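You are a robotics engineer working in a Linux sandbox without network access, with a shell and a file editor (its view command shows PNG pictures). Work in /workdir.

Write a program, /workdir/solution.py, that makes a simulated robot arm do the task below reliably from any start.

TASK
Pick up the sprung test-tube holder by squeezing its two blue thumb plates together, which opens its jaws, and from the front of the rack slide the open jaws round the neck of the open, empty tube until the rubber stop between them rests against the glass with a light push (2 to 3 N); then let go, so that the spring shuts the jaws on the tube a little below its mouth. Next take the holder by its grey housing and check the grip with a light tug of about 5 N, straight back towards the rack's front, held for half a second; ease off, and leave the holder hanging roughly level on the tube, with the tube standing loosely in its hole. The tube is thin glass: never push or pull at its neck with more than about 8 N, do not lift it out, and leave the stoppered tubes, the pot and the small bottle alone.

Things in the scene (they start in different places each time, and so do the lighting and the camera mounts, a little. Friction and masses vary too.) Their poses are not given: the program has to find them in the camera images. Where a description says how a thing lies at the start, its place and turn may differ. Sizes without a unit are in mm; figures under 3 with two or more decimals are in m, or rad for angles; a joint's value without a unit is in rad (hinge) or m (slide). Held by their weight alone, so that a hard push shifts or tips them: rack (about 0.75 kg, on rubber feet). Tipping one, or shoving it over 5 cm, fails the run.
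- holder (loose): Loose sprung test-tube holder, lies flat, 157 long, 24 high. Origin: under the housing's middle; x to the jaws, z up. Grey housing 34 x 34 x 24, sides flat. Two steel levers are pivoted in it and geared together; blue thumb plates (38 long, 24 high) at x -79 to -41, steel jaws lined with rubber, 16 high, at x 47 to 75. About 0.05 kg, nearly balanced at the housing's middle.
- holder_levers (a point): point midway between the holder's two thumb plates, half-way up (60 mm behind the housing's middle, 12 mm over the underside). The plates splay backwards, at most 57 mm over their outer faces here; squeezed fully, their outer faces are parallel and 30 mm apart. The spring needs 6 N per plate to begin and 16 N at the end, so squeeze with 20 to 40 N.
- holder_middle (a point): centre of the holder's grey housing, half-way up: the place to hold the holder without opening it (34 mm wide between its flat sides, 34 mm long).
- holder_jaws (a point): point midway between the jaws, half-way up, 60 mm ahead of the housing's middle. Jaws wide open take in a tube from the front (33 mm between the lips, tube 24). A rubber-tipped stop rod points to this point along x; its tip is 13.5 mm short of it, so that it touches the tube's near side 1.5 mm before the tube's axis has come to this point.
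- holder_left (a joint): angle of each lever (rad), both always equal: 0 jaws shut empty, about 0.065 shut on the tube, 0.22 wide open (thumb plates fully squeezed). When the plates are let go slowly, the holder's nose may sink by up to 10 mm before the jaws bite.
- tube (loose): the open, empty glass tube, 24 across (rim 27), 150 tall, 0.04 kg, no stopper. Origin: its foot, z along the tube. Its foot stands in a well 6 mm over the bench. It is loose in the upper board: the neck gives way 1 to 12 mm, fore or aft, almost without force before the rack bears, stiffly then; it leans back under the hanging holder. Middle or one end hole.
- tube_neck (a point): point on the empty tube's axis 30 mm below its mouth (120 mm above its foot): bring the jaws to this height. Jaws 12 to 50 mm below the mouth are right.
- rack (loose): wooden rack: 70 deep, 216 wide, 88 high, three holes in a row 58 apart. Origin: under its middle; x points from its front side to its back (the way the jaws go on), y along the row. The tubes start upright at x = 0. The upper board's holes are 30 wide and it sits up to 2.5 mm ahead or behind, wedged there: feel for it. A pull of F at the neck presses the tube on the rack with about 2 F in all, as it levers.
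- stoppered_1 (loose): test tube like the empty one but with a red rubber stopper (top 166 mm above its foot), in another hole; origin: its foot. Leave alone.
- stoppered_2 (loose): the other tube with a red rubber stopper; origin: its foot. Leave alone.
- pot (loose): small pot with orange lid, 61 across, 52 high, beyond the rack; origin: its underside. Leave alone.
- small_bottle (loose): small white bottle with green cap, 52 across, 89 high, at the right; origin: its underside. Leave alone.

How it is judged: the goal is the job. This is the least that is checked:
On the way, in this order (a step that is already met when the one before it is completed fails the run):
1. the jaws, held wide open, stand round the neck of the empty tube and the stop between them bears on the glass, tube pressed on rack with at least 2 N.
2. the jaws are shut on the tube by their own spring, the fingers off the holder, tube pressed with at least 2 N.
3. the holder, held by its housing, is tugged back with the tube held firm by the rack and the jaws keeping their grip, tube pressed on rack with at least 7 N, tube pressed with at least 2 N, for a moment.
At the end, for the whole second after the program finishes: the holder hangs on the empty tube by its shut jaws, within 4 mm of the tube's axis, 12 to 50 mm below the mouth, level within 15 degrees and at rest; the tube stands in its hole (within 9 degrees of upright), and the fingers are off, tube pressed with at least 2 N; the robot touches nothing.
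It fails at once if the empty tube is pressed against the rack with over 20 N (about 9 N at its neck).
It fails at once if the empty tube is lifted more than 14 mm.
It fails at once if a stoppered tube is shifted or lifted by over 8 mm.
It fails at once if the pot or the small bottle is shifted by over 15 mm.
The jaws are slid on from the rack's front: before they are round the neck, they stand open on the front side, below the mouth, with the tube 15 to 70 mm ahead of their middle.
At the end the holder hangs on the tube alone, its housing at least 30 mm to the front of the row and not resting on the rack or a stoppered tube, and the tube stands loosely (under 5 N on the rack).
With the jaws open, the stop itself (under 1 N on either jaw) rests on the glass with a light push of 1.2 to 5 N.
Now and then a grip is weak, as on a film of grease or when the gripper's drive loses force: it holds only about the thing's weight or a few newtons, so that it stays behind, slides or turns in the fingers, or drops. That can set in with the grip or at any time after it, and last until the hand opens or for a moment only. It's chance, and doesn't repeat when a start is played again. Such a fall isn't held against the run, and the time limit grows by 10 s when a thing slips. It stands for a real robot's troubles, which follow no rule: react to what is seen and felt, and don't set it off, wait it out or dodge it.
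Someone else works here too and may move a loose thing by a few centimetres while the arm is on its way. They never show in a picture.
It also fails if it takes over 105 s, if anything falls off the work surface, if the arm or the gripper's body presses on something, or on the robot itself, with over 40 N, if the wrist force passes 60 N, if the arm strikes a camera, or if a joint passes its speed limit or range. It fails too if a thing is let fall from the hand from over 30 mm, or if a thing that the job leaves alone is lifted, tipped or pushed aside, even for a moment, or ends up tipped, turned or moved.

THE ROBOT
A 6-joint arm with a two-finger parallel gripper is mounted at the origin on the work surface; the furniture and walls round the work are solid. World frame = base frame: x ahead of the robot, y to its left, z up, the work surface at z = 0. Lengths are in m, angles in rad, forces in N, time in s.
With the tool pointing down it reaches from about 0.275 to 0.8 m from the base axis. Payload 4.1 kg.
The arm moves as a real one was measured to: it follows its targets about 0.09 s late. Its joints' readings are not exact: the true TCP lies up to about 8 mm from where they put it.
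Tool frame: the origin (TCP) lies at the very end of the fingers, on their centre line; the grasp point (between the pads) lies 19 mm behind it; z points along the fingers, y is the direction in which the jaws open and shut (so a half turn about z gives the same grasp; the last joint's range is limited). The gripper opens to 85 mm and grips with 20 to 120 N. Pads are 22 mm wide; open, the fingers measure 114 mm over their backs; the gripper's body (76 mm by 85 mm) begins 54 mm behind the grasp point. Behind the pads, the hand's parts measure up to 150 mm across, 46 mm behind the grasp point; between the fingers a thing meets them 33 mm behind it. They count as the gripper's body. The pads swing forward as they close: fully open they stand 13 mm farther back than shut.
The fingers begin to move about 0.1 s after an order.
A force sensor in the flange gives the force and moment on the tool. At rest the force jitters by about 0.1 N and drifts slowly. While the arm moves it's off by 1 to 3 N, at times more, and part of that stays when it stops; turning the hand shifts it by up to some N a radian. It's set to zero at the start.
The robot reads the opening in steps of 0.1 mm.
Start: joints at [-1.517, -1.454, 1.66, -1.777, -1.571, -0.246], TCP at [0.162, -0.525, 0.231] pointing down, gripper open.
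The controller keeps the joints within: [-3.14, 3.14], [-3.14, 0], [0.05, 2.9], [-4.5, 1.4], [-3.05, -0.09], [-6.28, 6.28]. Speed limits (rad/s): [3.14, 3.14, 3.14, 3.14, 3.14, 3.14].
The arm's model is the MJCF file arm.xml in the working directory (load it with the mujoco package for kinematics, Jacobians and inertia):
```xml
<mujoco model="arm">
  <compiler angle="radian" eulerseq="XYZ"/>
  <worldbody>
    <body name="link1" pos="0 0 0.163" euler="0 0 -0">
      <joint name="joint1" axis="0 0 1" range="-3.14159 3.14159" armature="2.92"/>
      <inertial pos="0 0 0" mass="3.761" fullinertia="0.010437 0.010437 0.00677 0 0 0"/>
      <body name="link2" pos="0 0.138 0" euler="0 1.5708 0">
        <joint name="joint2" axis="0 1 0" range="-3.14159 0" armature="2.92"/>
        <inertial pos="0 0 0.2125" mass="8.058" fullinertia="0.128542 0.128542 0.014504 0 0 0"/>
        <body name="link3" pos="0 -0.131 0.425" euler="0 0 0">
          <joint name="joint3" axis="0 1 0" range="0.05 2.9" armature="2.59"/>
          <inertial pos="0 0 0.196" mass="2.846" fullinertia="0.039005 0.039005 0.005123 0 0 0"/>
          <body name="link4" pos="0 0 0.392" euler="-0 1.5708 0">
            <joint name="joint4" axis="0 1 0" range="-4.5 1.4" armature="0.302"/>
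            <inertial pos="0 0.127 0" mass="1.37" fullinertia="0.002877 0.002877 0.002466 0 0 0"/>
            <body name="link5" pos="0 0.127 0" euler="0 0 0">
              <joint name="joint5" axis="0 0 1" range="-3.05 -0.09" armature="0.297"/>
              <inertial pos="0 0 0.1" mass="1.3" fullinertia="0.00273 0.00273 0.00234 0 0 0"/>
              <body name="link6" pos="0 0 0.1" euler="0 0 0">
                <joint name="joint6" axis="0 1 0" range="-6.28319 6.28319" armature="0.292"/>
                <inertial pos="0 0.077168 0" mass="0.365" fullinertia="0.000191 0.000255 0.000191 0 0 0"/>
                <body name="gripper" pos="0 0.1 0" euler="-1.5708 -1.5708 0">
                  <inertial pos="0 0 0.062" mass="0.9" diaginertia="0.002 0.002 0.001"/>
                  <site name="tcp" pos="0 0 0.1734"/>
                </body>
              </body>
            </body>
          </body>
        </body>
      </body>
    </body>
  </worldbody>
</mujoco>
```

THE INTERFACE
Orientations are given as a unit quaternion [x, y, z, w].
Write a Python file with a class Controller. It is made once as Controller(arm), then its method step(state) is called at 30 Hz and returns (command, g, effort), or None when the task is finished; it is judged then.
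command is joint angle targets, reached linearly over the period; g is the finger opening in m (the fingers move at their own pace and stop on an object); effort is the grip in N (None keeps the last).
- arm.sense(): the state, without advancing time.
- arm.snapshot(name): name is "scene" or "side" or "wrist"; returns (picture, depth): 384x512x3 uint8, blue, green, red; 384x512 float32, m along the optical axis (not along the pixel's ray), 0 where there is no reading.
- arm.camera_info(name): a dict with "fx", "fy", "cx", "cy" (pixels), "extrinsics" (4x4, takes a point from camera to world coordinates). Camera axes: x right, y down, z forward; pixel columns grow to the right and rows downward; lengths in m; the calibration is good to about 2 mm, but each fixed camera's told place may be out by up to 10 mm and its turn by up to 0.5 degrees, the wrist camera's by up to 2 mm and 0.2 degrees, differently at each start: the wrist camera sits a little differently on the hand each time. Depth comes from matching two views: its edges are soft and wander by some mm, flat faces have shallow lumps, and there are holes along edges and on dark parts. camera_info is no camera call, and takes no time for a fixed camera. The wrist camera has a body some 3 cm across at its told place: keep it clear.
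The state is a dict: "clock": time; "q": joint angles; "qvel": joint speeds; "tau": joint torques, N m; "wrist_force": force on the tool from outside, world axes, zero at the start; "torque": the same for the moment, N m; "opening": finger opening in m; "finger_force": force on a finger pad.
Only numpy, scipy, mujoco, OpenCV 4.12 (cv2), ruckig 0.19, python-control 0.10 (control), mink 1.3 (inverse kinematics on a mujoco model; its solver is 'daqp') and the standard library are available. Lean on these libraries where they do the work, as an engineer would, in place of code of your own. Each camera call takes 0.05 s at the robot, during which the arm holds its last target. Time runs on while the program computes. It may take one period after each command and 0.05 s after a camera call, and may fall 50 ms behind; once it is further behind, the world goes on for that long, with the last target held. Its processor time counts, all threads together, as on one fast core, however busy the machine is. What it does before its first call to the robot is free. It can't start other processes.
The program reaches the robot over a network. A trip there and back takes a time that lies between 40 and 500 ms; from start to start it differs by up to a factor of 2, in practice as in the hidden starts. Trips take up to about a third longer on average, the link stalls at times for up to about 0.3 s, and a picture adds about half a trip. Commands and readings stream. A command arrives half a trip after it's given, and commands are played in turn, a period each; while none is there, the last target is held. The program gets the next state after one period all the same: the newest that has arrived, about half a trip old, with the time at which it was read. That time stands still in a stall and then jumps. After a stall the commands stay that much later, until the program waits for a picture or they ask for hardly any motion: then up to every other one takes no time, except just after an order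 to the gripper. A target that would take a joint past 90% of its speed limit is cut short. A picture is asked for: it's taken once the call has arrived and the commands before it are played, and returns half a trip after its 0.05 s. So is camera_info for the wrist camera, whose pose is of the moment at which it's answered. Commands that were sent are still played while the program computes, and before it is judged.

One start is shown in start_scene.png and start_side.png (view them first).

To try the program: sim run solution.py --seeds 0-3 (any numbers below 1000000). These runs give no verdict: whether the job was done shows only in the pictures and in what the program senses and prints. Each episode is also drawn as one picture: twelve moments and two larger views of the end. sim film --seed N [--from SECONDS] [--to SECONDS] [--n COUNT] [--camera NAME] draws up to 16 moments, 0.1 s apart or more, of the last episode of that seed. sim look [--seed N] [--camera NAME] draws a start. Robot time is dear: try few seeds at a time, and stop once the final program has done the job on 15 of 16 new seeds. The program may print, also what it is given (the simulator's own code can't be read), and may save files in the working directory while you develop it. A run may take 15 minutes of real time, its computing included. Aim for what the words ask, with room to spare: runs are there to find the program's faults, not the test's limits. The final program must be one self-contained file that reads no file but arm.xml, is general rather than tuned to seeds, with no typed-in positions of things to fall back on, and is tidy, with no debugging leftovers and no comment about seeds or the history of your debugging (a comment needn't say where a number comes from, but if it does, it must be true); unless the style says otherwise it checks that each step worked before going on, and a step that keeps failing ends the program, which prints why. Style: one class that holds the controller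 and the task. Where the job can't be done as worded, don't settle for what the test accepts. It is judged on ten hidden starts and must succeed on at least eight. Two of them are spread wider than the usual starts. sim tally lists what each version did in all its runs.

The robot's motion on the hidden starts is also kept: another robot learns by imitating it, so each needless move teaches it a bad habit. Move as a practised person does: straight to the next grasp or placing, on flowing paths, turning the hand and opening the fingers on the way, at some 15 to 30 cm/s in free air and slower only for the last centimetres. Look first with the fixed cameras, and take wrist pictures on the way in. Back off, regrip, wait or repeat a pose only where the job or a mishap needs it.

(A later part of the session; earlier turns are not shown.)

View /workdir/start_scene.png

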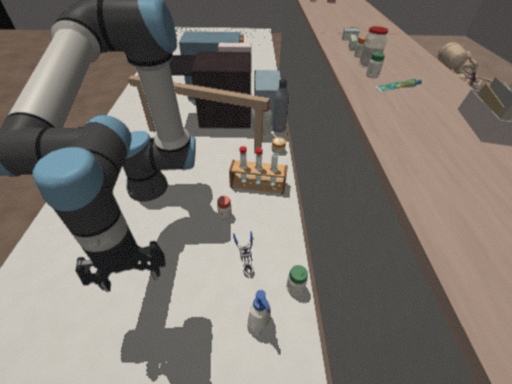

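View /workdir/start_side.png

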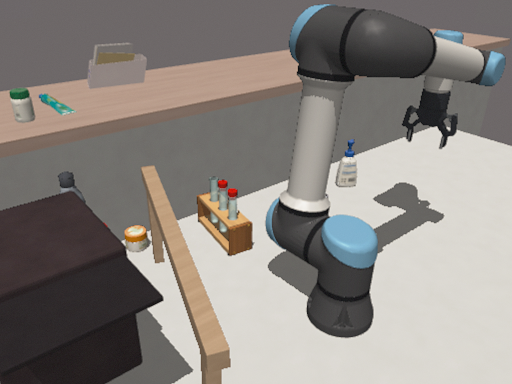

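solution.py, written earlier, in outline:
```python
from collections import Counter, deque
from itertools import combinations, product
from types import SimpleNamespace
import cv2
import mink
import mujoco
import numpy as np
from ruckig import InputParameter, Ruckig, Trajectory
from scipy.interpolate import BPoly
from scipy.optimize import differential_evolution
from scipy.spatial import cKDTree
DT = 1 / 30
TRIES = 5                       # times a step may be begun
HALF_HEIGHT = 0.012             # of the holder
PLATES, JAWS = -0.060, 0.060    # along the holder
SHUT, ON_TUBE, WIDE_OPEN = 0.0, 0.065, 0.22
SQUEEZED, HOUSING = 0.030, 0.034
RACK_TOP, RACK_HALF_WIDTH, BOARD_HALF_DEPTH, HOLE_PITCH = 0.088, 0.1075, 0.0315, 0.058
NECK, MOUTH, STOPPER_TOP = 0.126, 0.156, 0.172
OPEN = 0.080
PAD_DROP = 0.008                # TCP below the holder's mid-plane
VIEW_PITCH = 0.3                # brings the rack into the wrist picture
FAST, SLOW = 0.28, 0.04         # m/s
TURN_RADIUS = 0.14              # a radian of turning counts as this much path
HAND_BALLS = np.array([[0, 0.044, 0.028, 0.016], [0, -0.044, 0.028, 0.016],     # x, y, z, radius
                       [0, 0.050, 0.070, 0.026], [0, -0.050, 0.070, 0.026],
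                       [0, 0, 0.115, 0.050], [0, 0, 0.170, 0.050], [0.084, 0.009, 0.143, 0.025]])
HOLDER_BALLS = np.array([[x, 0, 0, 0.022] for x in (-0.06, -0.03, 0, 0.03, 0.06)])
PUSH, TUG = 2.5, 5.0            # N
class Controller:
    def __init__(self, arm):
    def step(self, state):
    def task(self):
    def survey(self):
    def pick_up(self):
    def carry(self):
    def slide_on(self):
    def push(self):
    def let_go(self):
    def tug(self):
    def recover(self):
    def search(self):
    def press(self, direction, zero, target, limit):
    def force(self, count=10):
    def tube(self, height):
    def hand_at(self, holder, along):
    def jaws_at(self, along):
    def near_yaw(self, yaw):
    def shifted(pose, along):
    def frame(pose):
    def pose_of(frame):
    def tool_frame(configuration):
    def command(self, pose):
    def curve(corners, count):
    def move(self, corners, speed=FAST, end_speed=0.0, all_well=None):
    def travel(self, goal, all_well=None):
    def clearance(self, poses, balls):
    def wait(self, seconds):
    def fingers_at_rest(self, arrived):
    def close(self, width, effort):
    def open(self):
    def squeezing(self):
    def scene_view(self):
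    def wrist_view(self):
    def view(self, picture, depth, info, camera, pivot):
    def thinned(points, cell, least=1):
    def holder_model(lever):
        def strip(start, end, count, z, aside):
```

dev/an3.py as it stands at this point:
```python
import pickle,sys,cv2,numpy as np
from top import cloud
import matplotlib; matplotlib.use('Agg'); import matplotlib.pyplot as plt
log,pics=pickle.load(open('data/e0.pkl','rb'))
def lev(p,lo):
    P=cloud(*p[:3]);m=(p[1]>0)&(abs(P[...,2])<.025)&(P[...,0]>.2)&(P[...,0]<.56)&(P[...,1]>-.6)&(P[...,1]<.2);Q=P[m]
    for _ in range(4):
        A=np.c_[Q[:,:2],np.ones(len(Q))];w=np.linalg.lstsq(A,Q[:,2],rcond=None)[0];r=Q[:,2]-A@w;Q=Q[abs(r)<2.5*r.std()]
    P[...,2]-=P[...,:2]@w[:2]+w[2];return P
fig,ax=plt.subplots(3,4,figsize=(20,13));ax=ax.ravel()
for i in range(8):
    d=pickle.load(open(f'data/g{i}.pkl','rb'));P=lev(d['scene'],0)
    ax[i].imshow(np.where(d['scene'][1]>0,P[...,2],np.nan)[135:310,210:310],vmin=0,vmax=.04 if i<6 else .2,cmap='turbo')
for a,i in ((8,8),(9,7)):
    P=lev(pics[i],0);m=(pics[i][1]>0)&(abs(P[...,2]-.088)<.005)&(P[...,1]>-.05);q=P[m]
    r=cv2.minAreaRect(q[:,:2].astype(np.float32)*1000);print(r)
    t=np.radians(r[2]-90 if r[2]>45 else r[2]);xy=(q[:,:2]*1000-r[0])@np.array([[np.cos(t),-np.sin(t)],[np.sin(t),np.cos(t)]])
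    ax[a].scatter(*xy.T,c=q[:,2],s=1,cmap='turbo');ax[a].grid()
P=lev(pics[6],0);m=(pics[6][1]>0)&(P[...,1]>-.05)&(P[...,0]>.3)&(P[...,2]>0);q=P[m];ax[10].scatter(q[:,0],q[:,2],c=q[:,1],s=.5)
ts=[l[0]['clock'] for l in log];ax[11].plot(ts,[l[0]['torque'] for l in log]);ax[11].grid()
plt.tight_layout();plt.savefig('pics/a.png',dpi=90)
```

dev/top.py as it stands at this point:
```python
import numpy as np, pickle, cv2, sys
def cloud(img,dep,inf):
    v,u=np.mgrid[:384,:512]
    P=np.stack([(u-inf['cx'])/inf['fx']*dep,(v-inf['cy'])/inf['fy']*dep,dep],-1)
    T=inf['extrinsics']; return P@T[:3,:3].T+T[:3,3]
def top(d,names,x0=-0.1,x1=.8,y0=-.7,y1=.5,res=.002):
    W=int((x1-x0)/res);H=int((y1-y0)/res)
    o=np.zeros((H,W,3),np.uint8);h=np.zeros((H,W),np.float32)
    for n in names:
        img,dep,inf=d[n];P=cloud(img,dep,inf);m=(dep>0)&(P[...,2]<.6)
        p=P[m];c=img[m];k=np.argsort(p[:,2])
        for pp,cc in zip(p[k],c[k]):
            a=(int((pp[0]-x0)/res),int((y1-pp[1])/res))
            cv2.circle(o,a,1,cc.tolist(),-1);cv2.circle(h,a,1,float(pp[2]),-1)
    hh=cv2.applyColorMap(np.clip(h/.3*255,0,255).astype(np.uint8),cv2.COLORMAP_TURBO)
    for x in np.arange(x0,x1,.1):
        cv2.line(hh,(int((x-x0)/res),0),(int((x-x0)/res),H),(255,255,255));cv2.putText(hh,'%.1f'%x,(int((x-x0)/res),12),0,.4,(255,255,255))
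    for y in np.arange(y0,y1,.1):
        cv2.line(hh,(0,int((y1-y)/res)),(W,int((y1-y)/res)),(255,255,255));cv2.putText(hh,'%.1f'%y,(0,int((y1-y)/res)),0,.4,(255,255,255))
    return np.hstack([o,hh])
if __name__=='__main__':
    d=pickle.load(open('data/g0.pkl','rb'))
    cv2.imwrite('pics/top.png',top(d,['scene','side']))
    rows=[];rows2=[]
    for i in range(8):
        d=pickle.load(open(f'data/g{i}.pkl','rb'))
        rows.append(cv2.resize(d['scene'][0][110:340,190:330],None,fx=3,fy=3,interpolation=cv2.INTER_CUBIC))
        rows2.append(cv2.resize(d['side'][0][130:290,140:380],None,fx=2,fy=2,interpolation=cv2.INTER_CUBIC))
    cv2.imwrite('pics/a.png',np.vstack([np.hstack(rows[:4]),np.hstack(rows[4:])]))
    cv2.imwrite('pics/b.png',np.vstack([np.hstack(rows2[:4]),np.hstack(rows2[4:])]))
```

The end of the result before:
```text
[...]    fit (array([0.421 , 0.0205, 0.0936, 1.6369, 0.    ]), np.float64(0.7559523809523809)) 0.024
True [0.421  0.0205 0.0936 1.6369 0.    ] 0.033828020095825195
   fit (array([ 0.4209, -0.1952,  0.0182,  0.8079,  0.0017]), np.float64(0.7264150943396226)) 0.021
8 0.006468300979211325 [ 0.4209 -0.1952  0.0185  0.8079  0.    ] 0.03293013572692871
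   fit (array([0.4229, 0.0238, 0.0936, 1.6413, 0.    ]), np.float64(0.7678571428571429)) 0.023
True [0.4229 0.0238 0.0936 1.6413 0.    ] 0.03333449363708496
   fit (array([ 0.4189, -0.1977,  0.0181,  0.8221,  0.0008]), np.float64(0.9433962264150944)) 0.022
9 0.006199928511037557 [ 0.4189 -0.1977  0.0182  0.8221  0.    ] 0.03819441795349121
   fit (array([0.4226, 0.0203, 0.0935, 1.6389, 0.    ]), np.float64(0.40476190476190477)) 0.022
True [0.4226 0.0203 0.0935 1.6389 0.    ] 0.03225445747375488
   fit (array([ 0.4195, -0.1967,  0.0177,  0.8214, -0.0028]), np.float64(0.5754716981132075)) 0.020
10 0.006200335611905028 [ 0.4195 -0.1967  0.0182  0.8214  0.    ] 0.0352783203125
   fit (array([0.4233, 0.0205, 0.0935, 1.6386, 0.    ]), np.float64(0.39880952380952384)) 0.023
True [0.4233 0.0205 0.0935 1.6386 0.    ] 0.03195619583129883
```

```bash
cd /workdir; cat > dev/wrap.py <<'E'

# ---- development logging
import pickle as _p, os as _o
np.set_printoptions(precision=4,suppress=True,linewidth=160)
_Base=Controller
class Controller(_Base):
    def __init__(s,arm):
        s._log=[];s._views=[];s._ev=[];super().__init__(arm)
    def _say(s,*a):
        s._ev.append((s.state['clock'],len(s._log),a));print('%.2f'%s.state['clock'],*a)
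    def view(s,*a):
        v=super().view(*a);s._views.append((a,s.pose.copy(),s.state['clock']));return v
    def fit(s,view,model,*a):
        r=super().fit(view,model,*a)
        if view.info is s.wrist: s._say('  fit',len(s._views)-1,r[0],'%.2f'%r[1],'bench %.4f'%s.bench)
        return r
    def check_grip(s,v):
        r=super().check_grip(v);s._say('  grip',s.pose_of(s.grip),r);return r
    def step(s,st):
        r=super().step(st);s._log.append((st,s.pose.copy(),s.readings[-1][1],s.opening))
        if r is None:
            i=0
            while _o.path.exists(f'data/r{i}.pkl'): i+=1
            _p.dump((s._log,s._views,s._ev,s.rack,s.hole),open(f'data/r{i}.pkl','wb'));print('log',i)
        return r
def _w(n):
    f=getattr(_Base,n)
    def g(s,*a,**k):
        s._say(n);return (yield from f(s,*a,**k))
    g.__name__=n;setattr(Controller,n,g)
for _n in 'pick_up carry slide_on push let_go tug recover search retake put_down withdraw'.split():
    if hasattr(_Base,_n): _w(_n)
E
cat > dev/run.sh <<'E'
cd /workdir; cat solution.py dev/wrap.py > dev/t.py; sim run dev/t.py --seeds $1
E
cat > dev/pl.py <<'E'
import pickle,sys,numpy as np,cv2
import matplotlib; matplotlib.use('Agg'); import matplotlib.pyplot as plt
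ids=sys.argv[1:];fig,ax=plt.subplots(len(ids),3,figsize=(20,4.5*len(ids)),squeeze=False,width_ratios=[2,1,1]);rows=[]
for a,i in zip(ax,ids):
    log,views,ev,rack,hole=pickle.load(open(f'data/r{i}.pkl','rb'))
    d=np.array([np.cos(rack[3]),np.sin(rack[3]),0]);l=np.array([-d[1],d[0],0])
    t=np.array([x[0]['clock'] for x in log]);F=np.array([x[0]['wrist_force'] for x in log]);X=(np.array([x[2] for x in log])-rack[:3])@d*1000
    E=[(e[1],e[2][0]) for e in ev if len(e[2])==1];k=[n for n,s in E if s=='slide_on'];k=k[0]+20 if k else 0
    F=F-F[k+20:k+30].mean(0)
    a[0].plot(t[k:],(F@d)[k:],t[k:],(F@l)[k:],t[k:],F[k:,2],lw=.8);a[0].plot(t[k:],[x[0]['opening']*100 for x in log[k:]],'k',t[k:],[x[0]['finger_force']/10 for x in log[k:]],'m',lw=.8);a[0].grid();a[0].set_title(i)
    for n,s in E:
        if n>=k: a[0].axvline(t[min(n,len(t)-1)],c='gray')
    for b,nm in ((a[1],'push'),(a[2],'tug')):
        for j,(n,s) in enumerate(E):
            if s==nm:
                e=E[j+1][0] if j+1<len(E) else len(t);n0=n-25 if nm=='push' else n
                xx=X[n0:e];ff=(F@d)[n0:e]
                if nm=='tug':
                    m=np.array([x[0]['opening']<.04 for x in log[n0:e]]);xx=xx[m];ff=ff[m]
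                b.plot(xx,ff,'.-',lw=.5)
        b.grid()
    ims=[v[0][0] for v in views[1:6]];ims+=[views[0][0][0]*0]*(5-len(ims));rows.append(np.hstack(ims))
plt.tight_layout();plt.savefig('pics/a.png',dpi=90);cv2.imwrite('pics/b.png',cv2.resize(np.vstack(rows),None,fx=.8,fy=.8))
E
bash dev/run.sh 0-1; python dev/pl.py 0 1
```

View /workdir/pics/a.png

View /workdir/pics/b.png

```text
seed 0: ran (44.44 s, 0.22 s of it while the program computed)
  peaks (forces smoothed over 0.04 s; joint_speed as a share of its limit): {'wrist_N': 26.09, 'joint_speed': 0.57}
  printed:
    0.00 pick_up
    2.97   fit 1 [ 0.4356 -0.1499  0.0177  4.1346  0.0016] 0.98 bench 0.0060
    5.22 carry
    7.55   fit 2 [ 0.4544 -0.0717  0.2099  1.3137  0.2898] 0.85 bench 0.0056
    7.55   grip [ 0.0651  0.      0.0048  0.0107 -0.0102] True
    7.55   fit 2 [0.4257 0.045  0.094  1.3249 0.    ] 0.37 bench 0.0056
    7.55 slide_on
    9.71 push
    22.08   fit 3 [ 0.4693 -0.0144  0.1314  1.3446  0.    ] 0.85 bench 0.0059
    22.08   grip [ 0.0637  0.0013  0.0046  0.0304 -0.0102] True
    22.08 let_go
    23.62   fit 4 [ 0.4645 -0.0293  0.1263 -4.9962  0.1209] 0.90 bench 0.0059
    23.62 tug
    42.72   fit 5 [ 0.4656 -0.0271  0.1272 -4.9935  0.0574] 0.95 bench 0.0059
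    Done: the holder hangs on the tube and has withstood the tug.
    log 0
seed 1: ran (57.68 s, 0.22 s of it while the program computed)
  peaks (forces smoothed over 0.04 s; joint_speed as a share of its limit): {'wrist_N': 22.25, 'joint_speed': 0.56}
  printed:
    0.00 pick_up
    3.05   fit 1 [ 0.5003 -0.2328  0.0185  4.1221 -0.0009] 1.00 bench 0.0065
    5.56 carry
    7.65   fit 2 [0.4858 0.0071 0.2101 1.8284 0.2994] 0.85 bench 0.0059
    7.65   grip [ 0.0626  0.0003  0.0053 -0.0216 -0.0006] True
    7.65   fit 2 [0.4583 0.1125 0.0931 1.8388 0.    ] 0.43 bench 0.0059
    7.65 slide_on
    9.97 push
    21.40   fit 3 [0.4708 0.0637 0.1319 1.8748 0.0042] 0.85 bench 0.0061
    21.40   grip [0.062  0.0012 0.0053 0.0145 0.0036] True
    21.40 let_go
    23.09   fit 4 [ 0.4781  0.0529  0.127  -4.3965  0.0759] 0.89 bench 0.0061
    23.09 tug
    55.80   fit 5 [ 0.4778  0.0531  0.1256 -4.4541  0.1173] 0.95 bench 0.0062
    Done: the holder hangs on the tube and has withstood the tug.
    log 1
seed 0 drawn, picture: /workdir/pics/film_11_0.png
seed 1 drawn, picture: /workdir/pics/film_11_1.png
2 run
```

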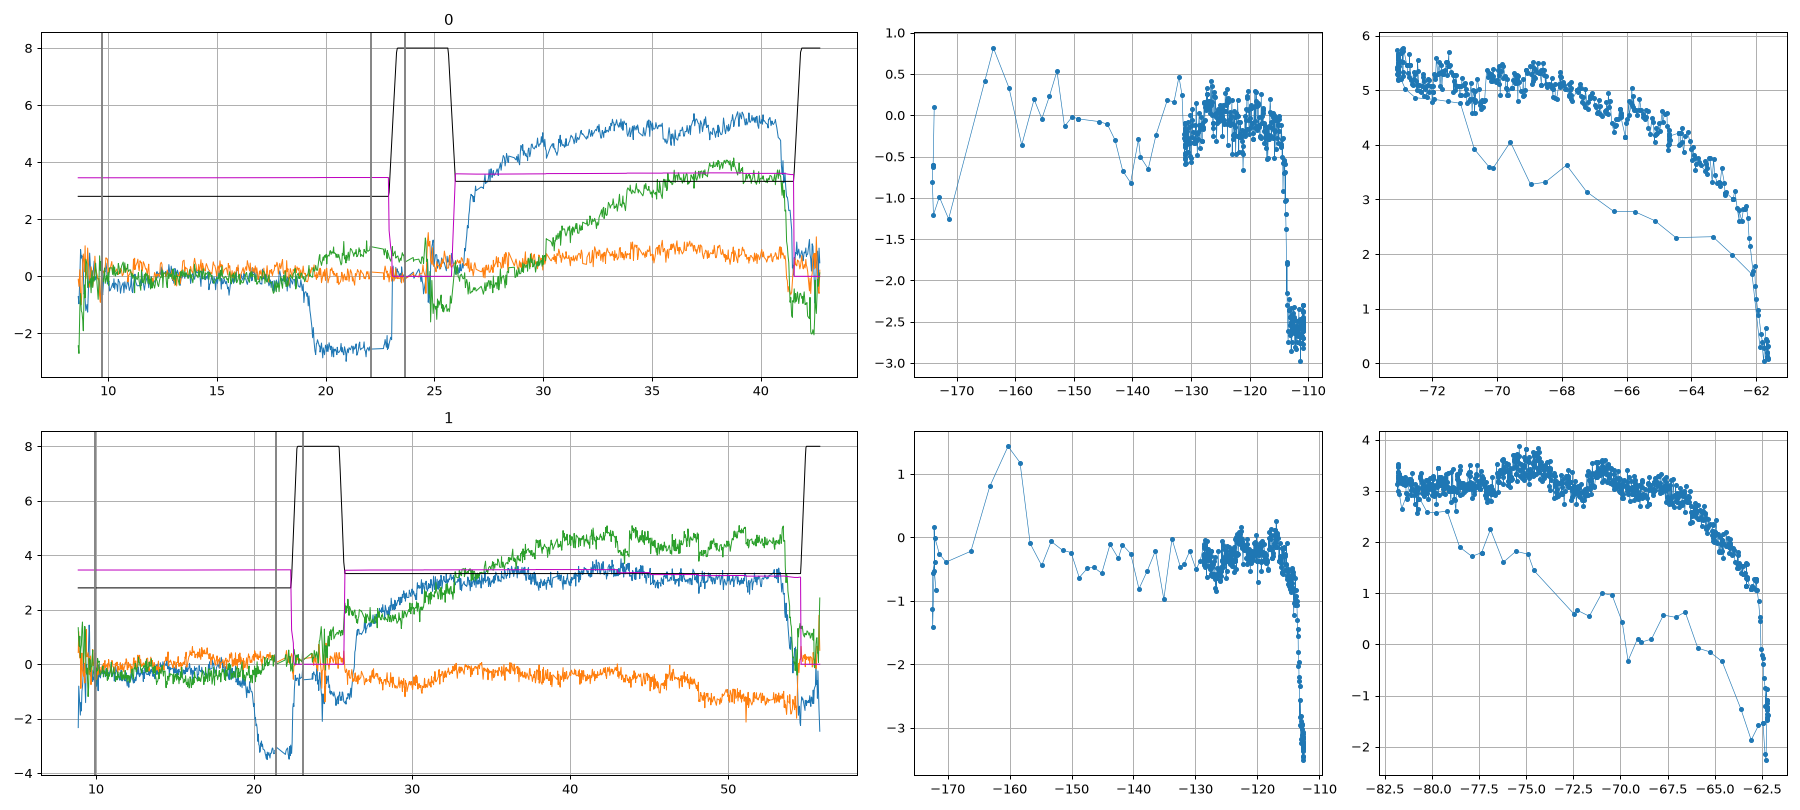

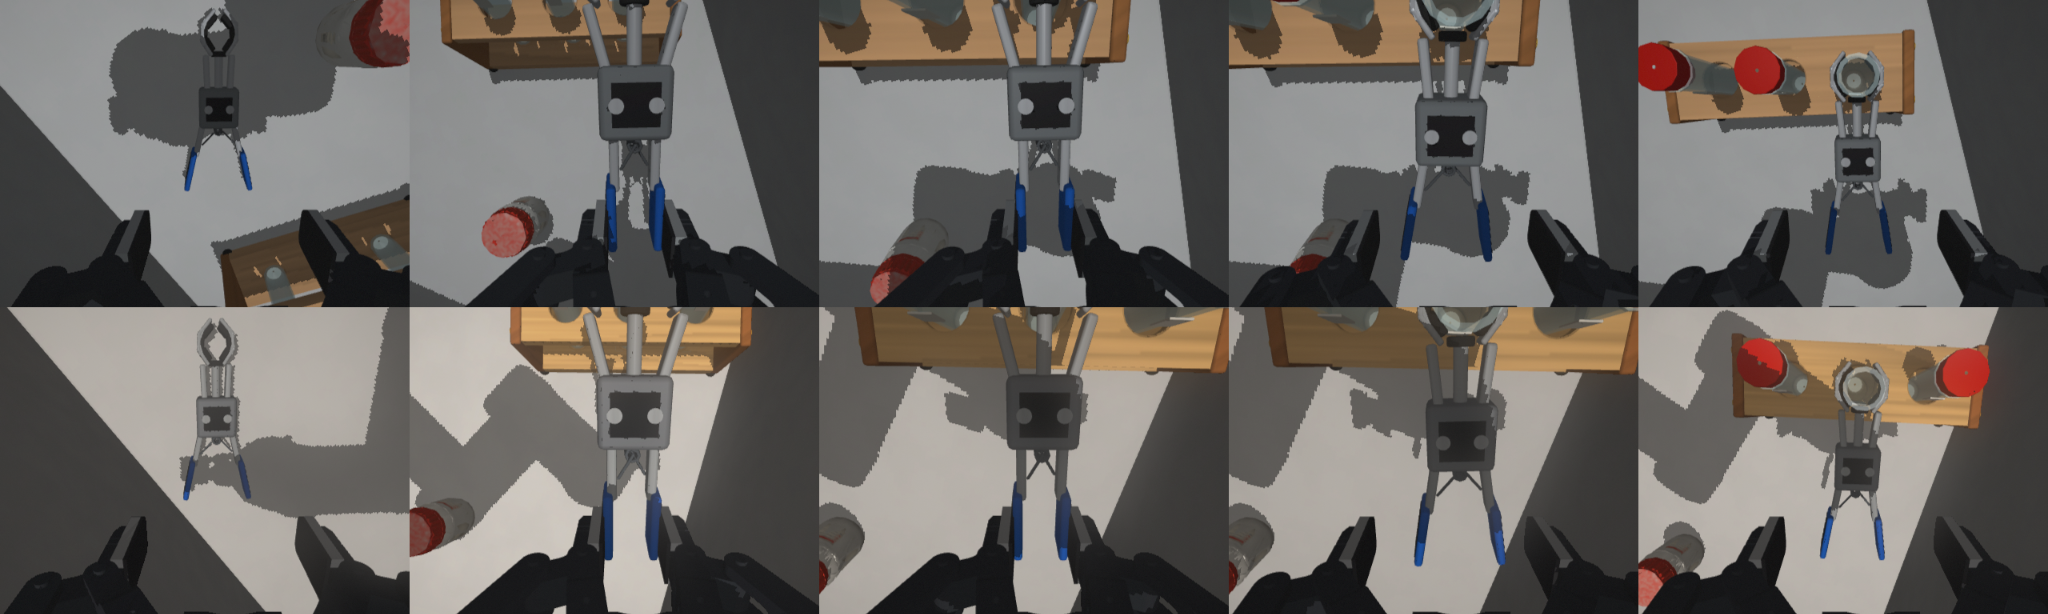

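```bash
cd /workdir; sim film --seed 1 --from 24 --to 55 --n 6 --camera side; cat > dev/an4.py <<'E'
import pickle,sys,numpy as np
sys.path.insert(0,'.')
from solution import *
import matplotlib; matplotlib.use('Agg'); import matplotlib.pyplot as plt
np.set_printoptions(precision=4,suppress=True,linewidth=160)
fig,ax=plt.subplots(2,3,figsize=(20,10))
for i in (0,1):
    log,views,ev,rack,hole=pickle.load(open(f'data/r{i}.pkl','rb'))
    t=np.array([x[0]['clock'] for x in log]);F=np.array([x[0]['wrist_force'] for x in log]);M=np.array([x[0]['torque'] for x in log])
    ax[i,0].plot(t[:260],F[:260]);ax[i,0].plot(t[:260],[x[0]['opening']*200 for x in log[:260]],'k');ax[i,0].plot(t[:260],[x[2][2]*200 for x in log[:260]],'m');ax[i,0].grid()
    ax[i,1].plot(t[300:],M[300:]);ax[i,1].grid()
    ax[i,2].plot(t[300:],[(x[1][:3]-x[2])*1000 for x in log[300:]]);ax[i,2].set_ylim(-2,2);ax[i,2].grid()
    c=Controller.__new__(Controller)
    for a,pose,tt in views[2:]:
        v=c.view(*a);v.tolerance=.003;c.bench=v.bench;c.rack=rack.copy();ok=c.refind_rack(v)
        q=(v.points-c.rack[:3])@c.frame(c.rack)[:3,:3];m=(abs(q[:,2])<.004)&(abs(q[:,1])<.1)&(abs(q[:,0])<.028)
        w=np.linalg.lstsq(np.c_[q[m,:2],np.ones(m.sum())],q[m,2],rcond=None)[0]
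        print(i,tt,ok,c.rack,w)
plt.tight_layout();plt.savefig('pics/a.png',dpi=90)
E
python dev/an4.py
```

View /workdir/pics/a.png

View /workdir/pics/film_11_1.png

```text
picture: /workdir/pics/part_0_1.png
0 7.55 True [0.4258 0.045  0.0941 1.3255 0.    ] [-0.0067 -0.0008 -0.0003]
0 22.0833 True [0.4263 0.0498 0.0949 1.3275 0.    ] [-0.028  -0.0003 -0.0001]
0 23.625 True [0.4253 0.0478 0.0941 1.3269 0.    ] [-0.0064 -0.0008  0.0001]
0 42.7167 True [0.4262 0.0478 0.0937 1.3296 0.    ] [0.001  0.0003 0.0006]
1 7.65 True [0.4583 0.1125 0.0931 1.8383 0.    ] [-0.0168  0.      0.0007]
1 21.4 True [0.4588 0.1157 0.0939 1.8333 0.    ] [-0.0107 -0.      0.0004]
1 23.0917 True [0.459  0.1149 0.0935 1.8398 0.    ] [-0.007  -0.0002  0.0007]
1 55.8 True [0.4595 0.1157 0.094  1.8375 0.    ] [0.001  0.0003 0.0004]
```

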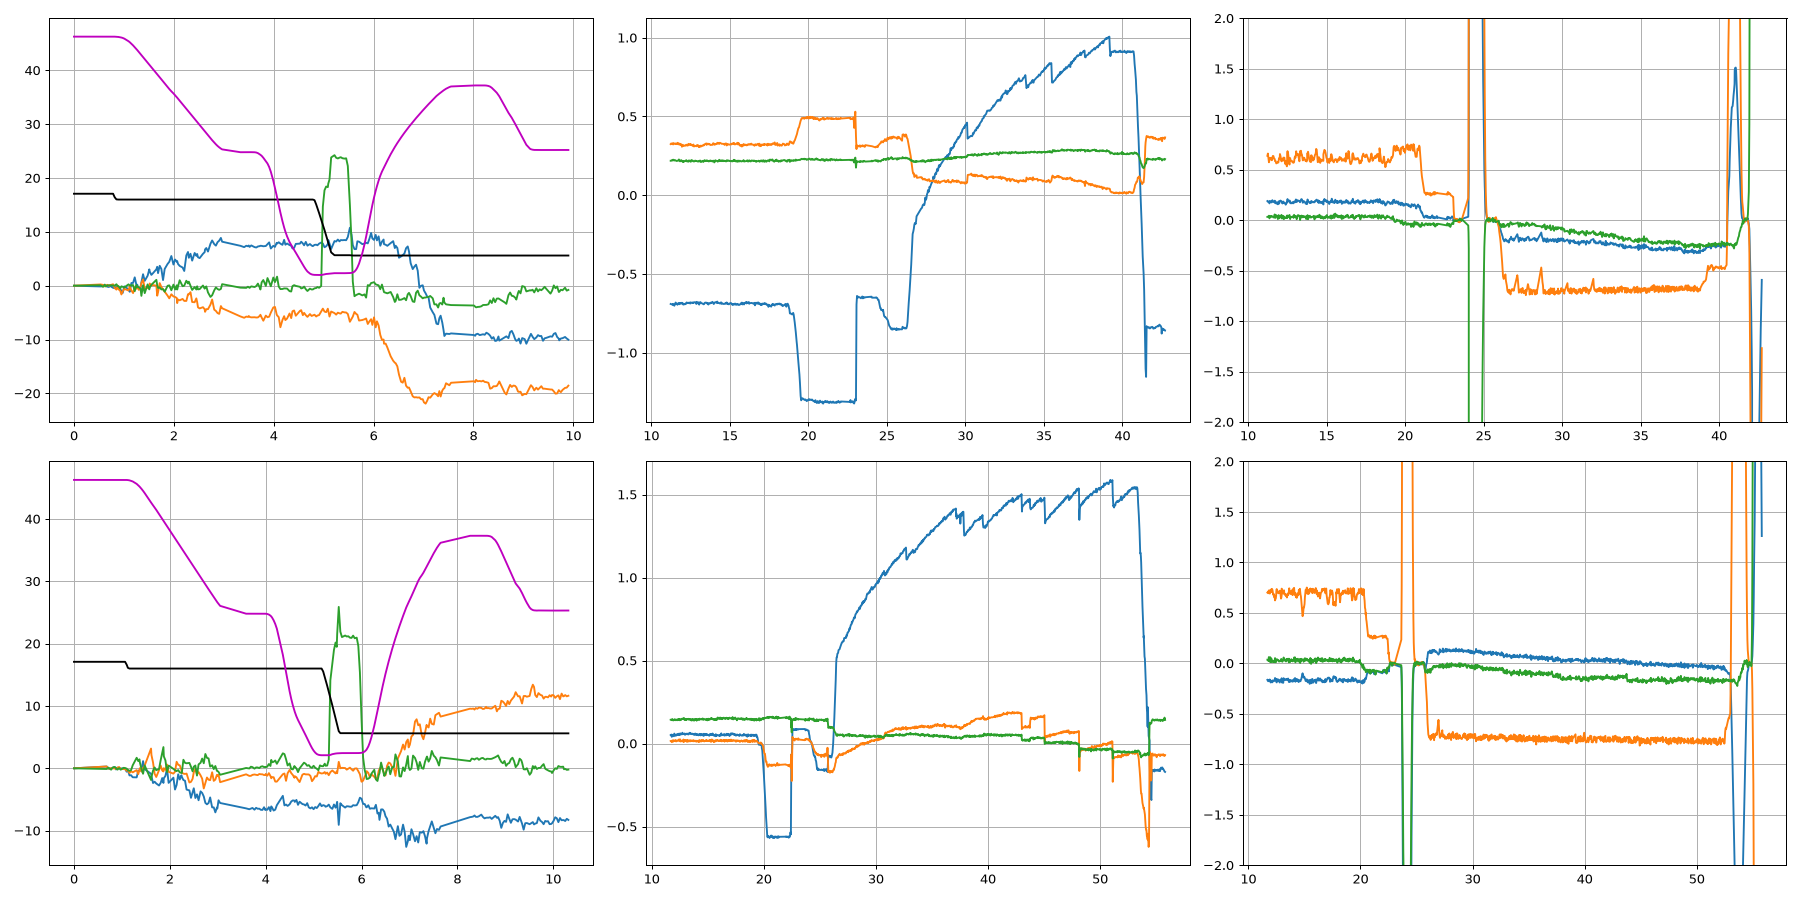

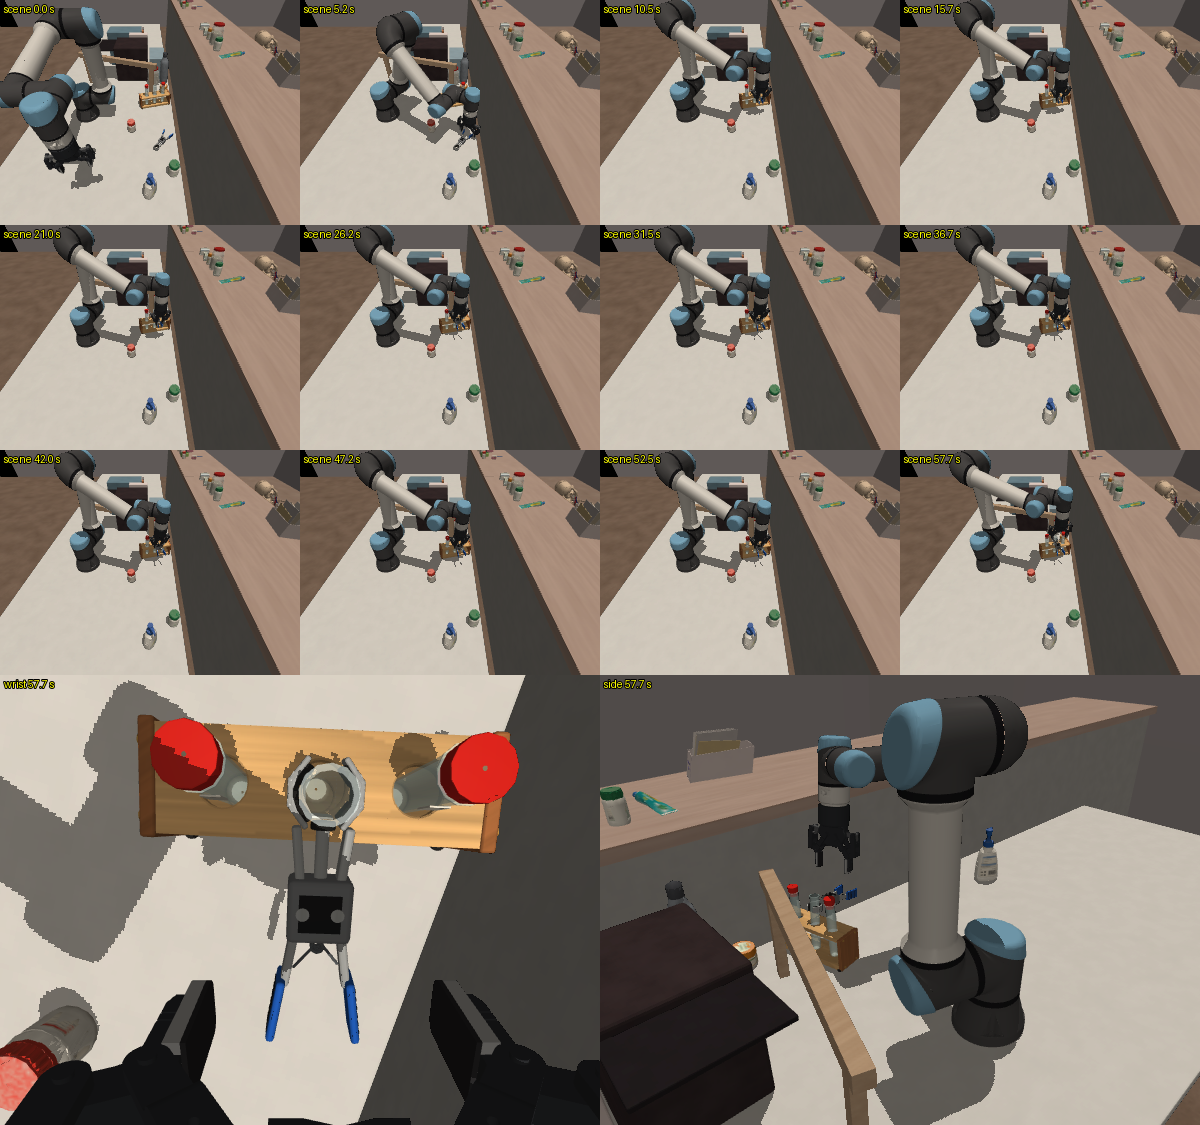

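View /workdir/pics/part_0_1.png

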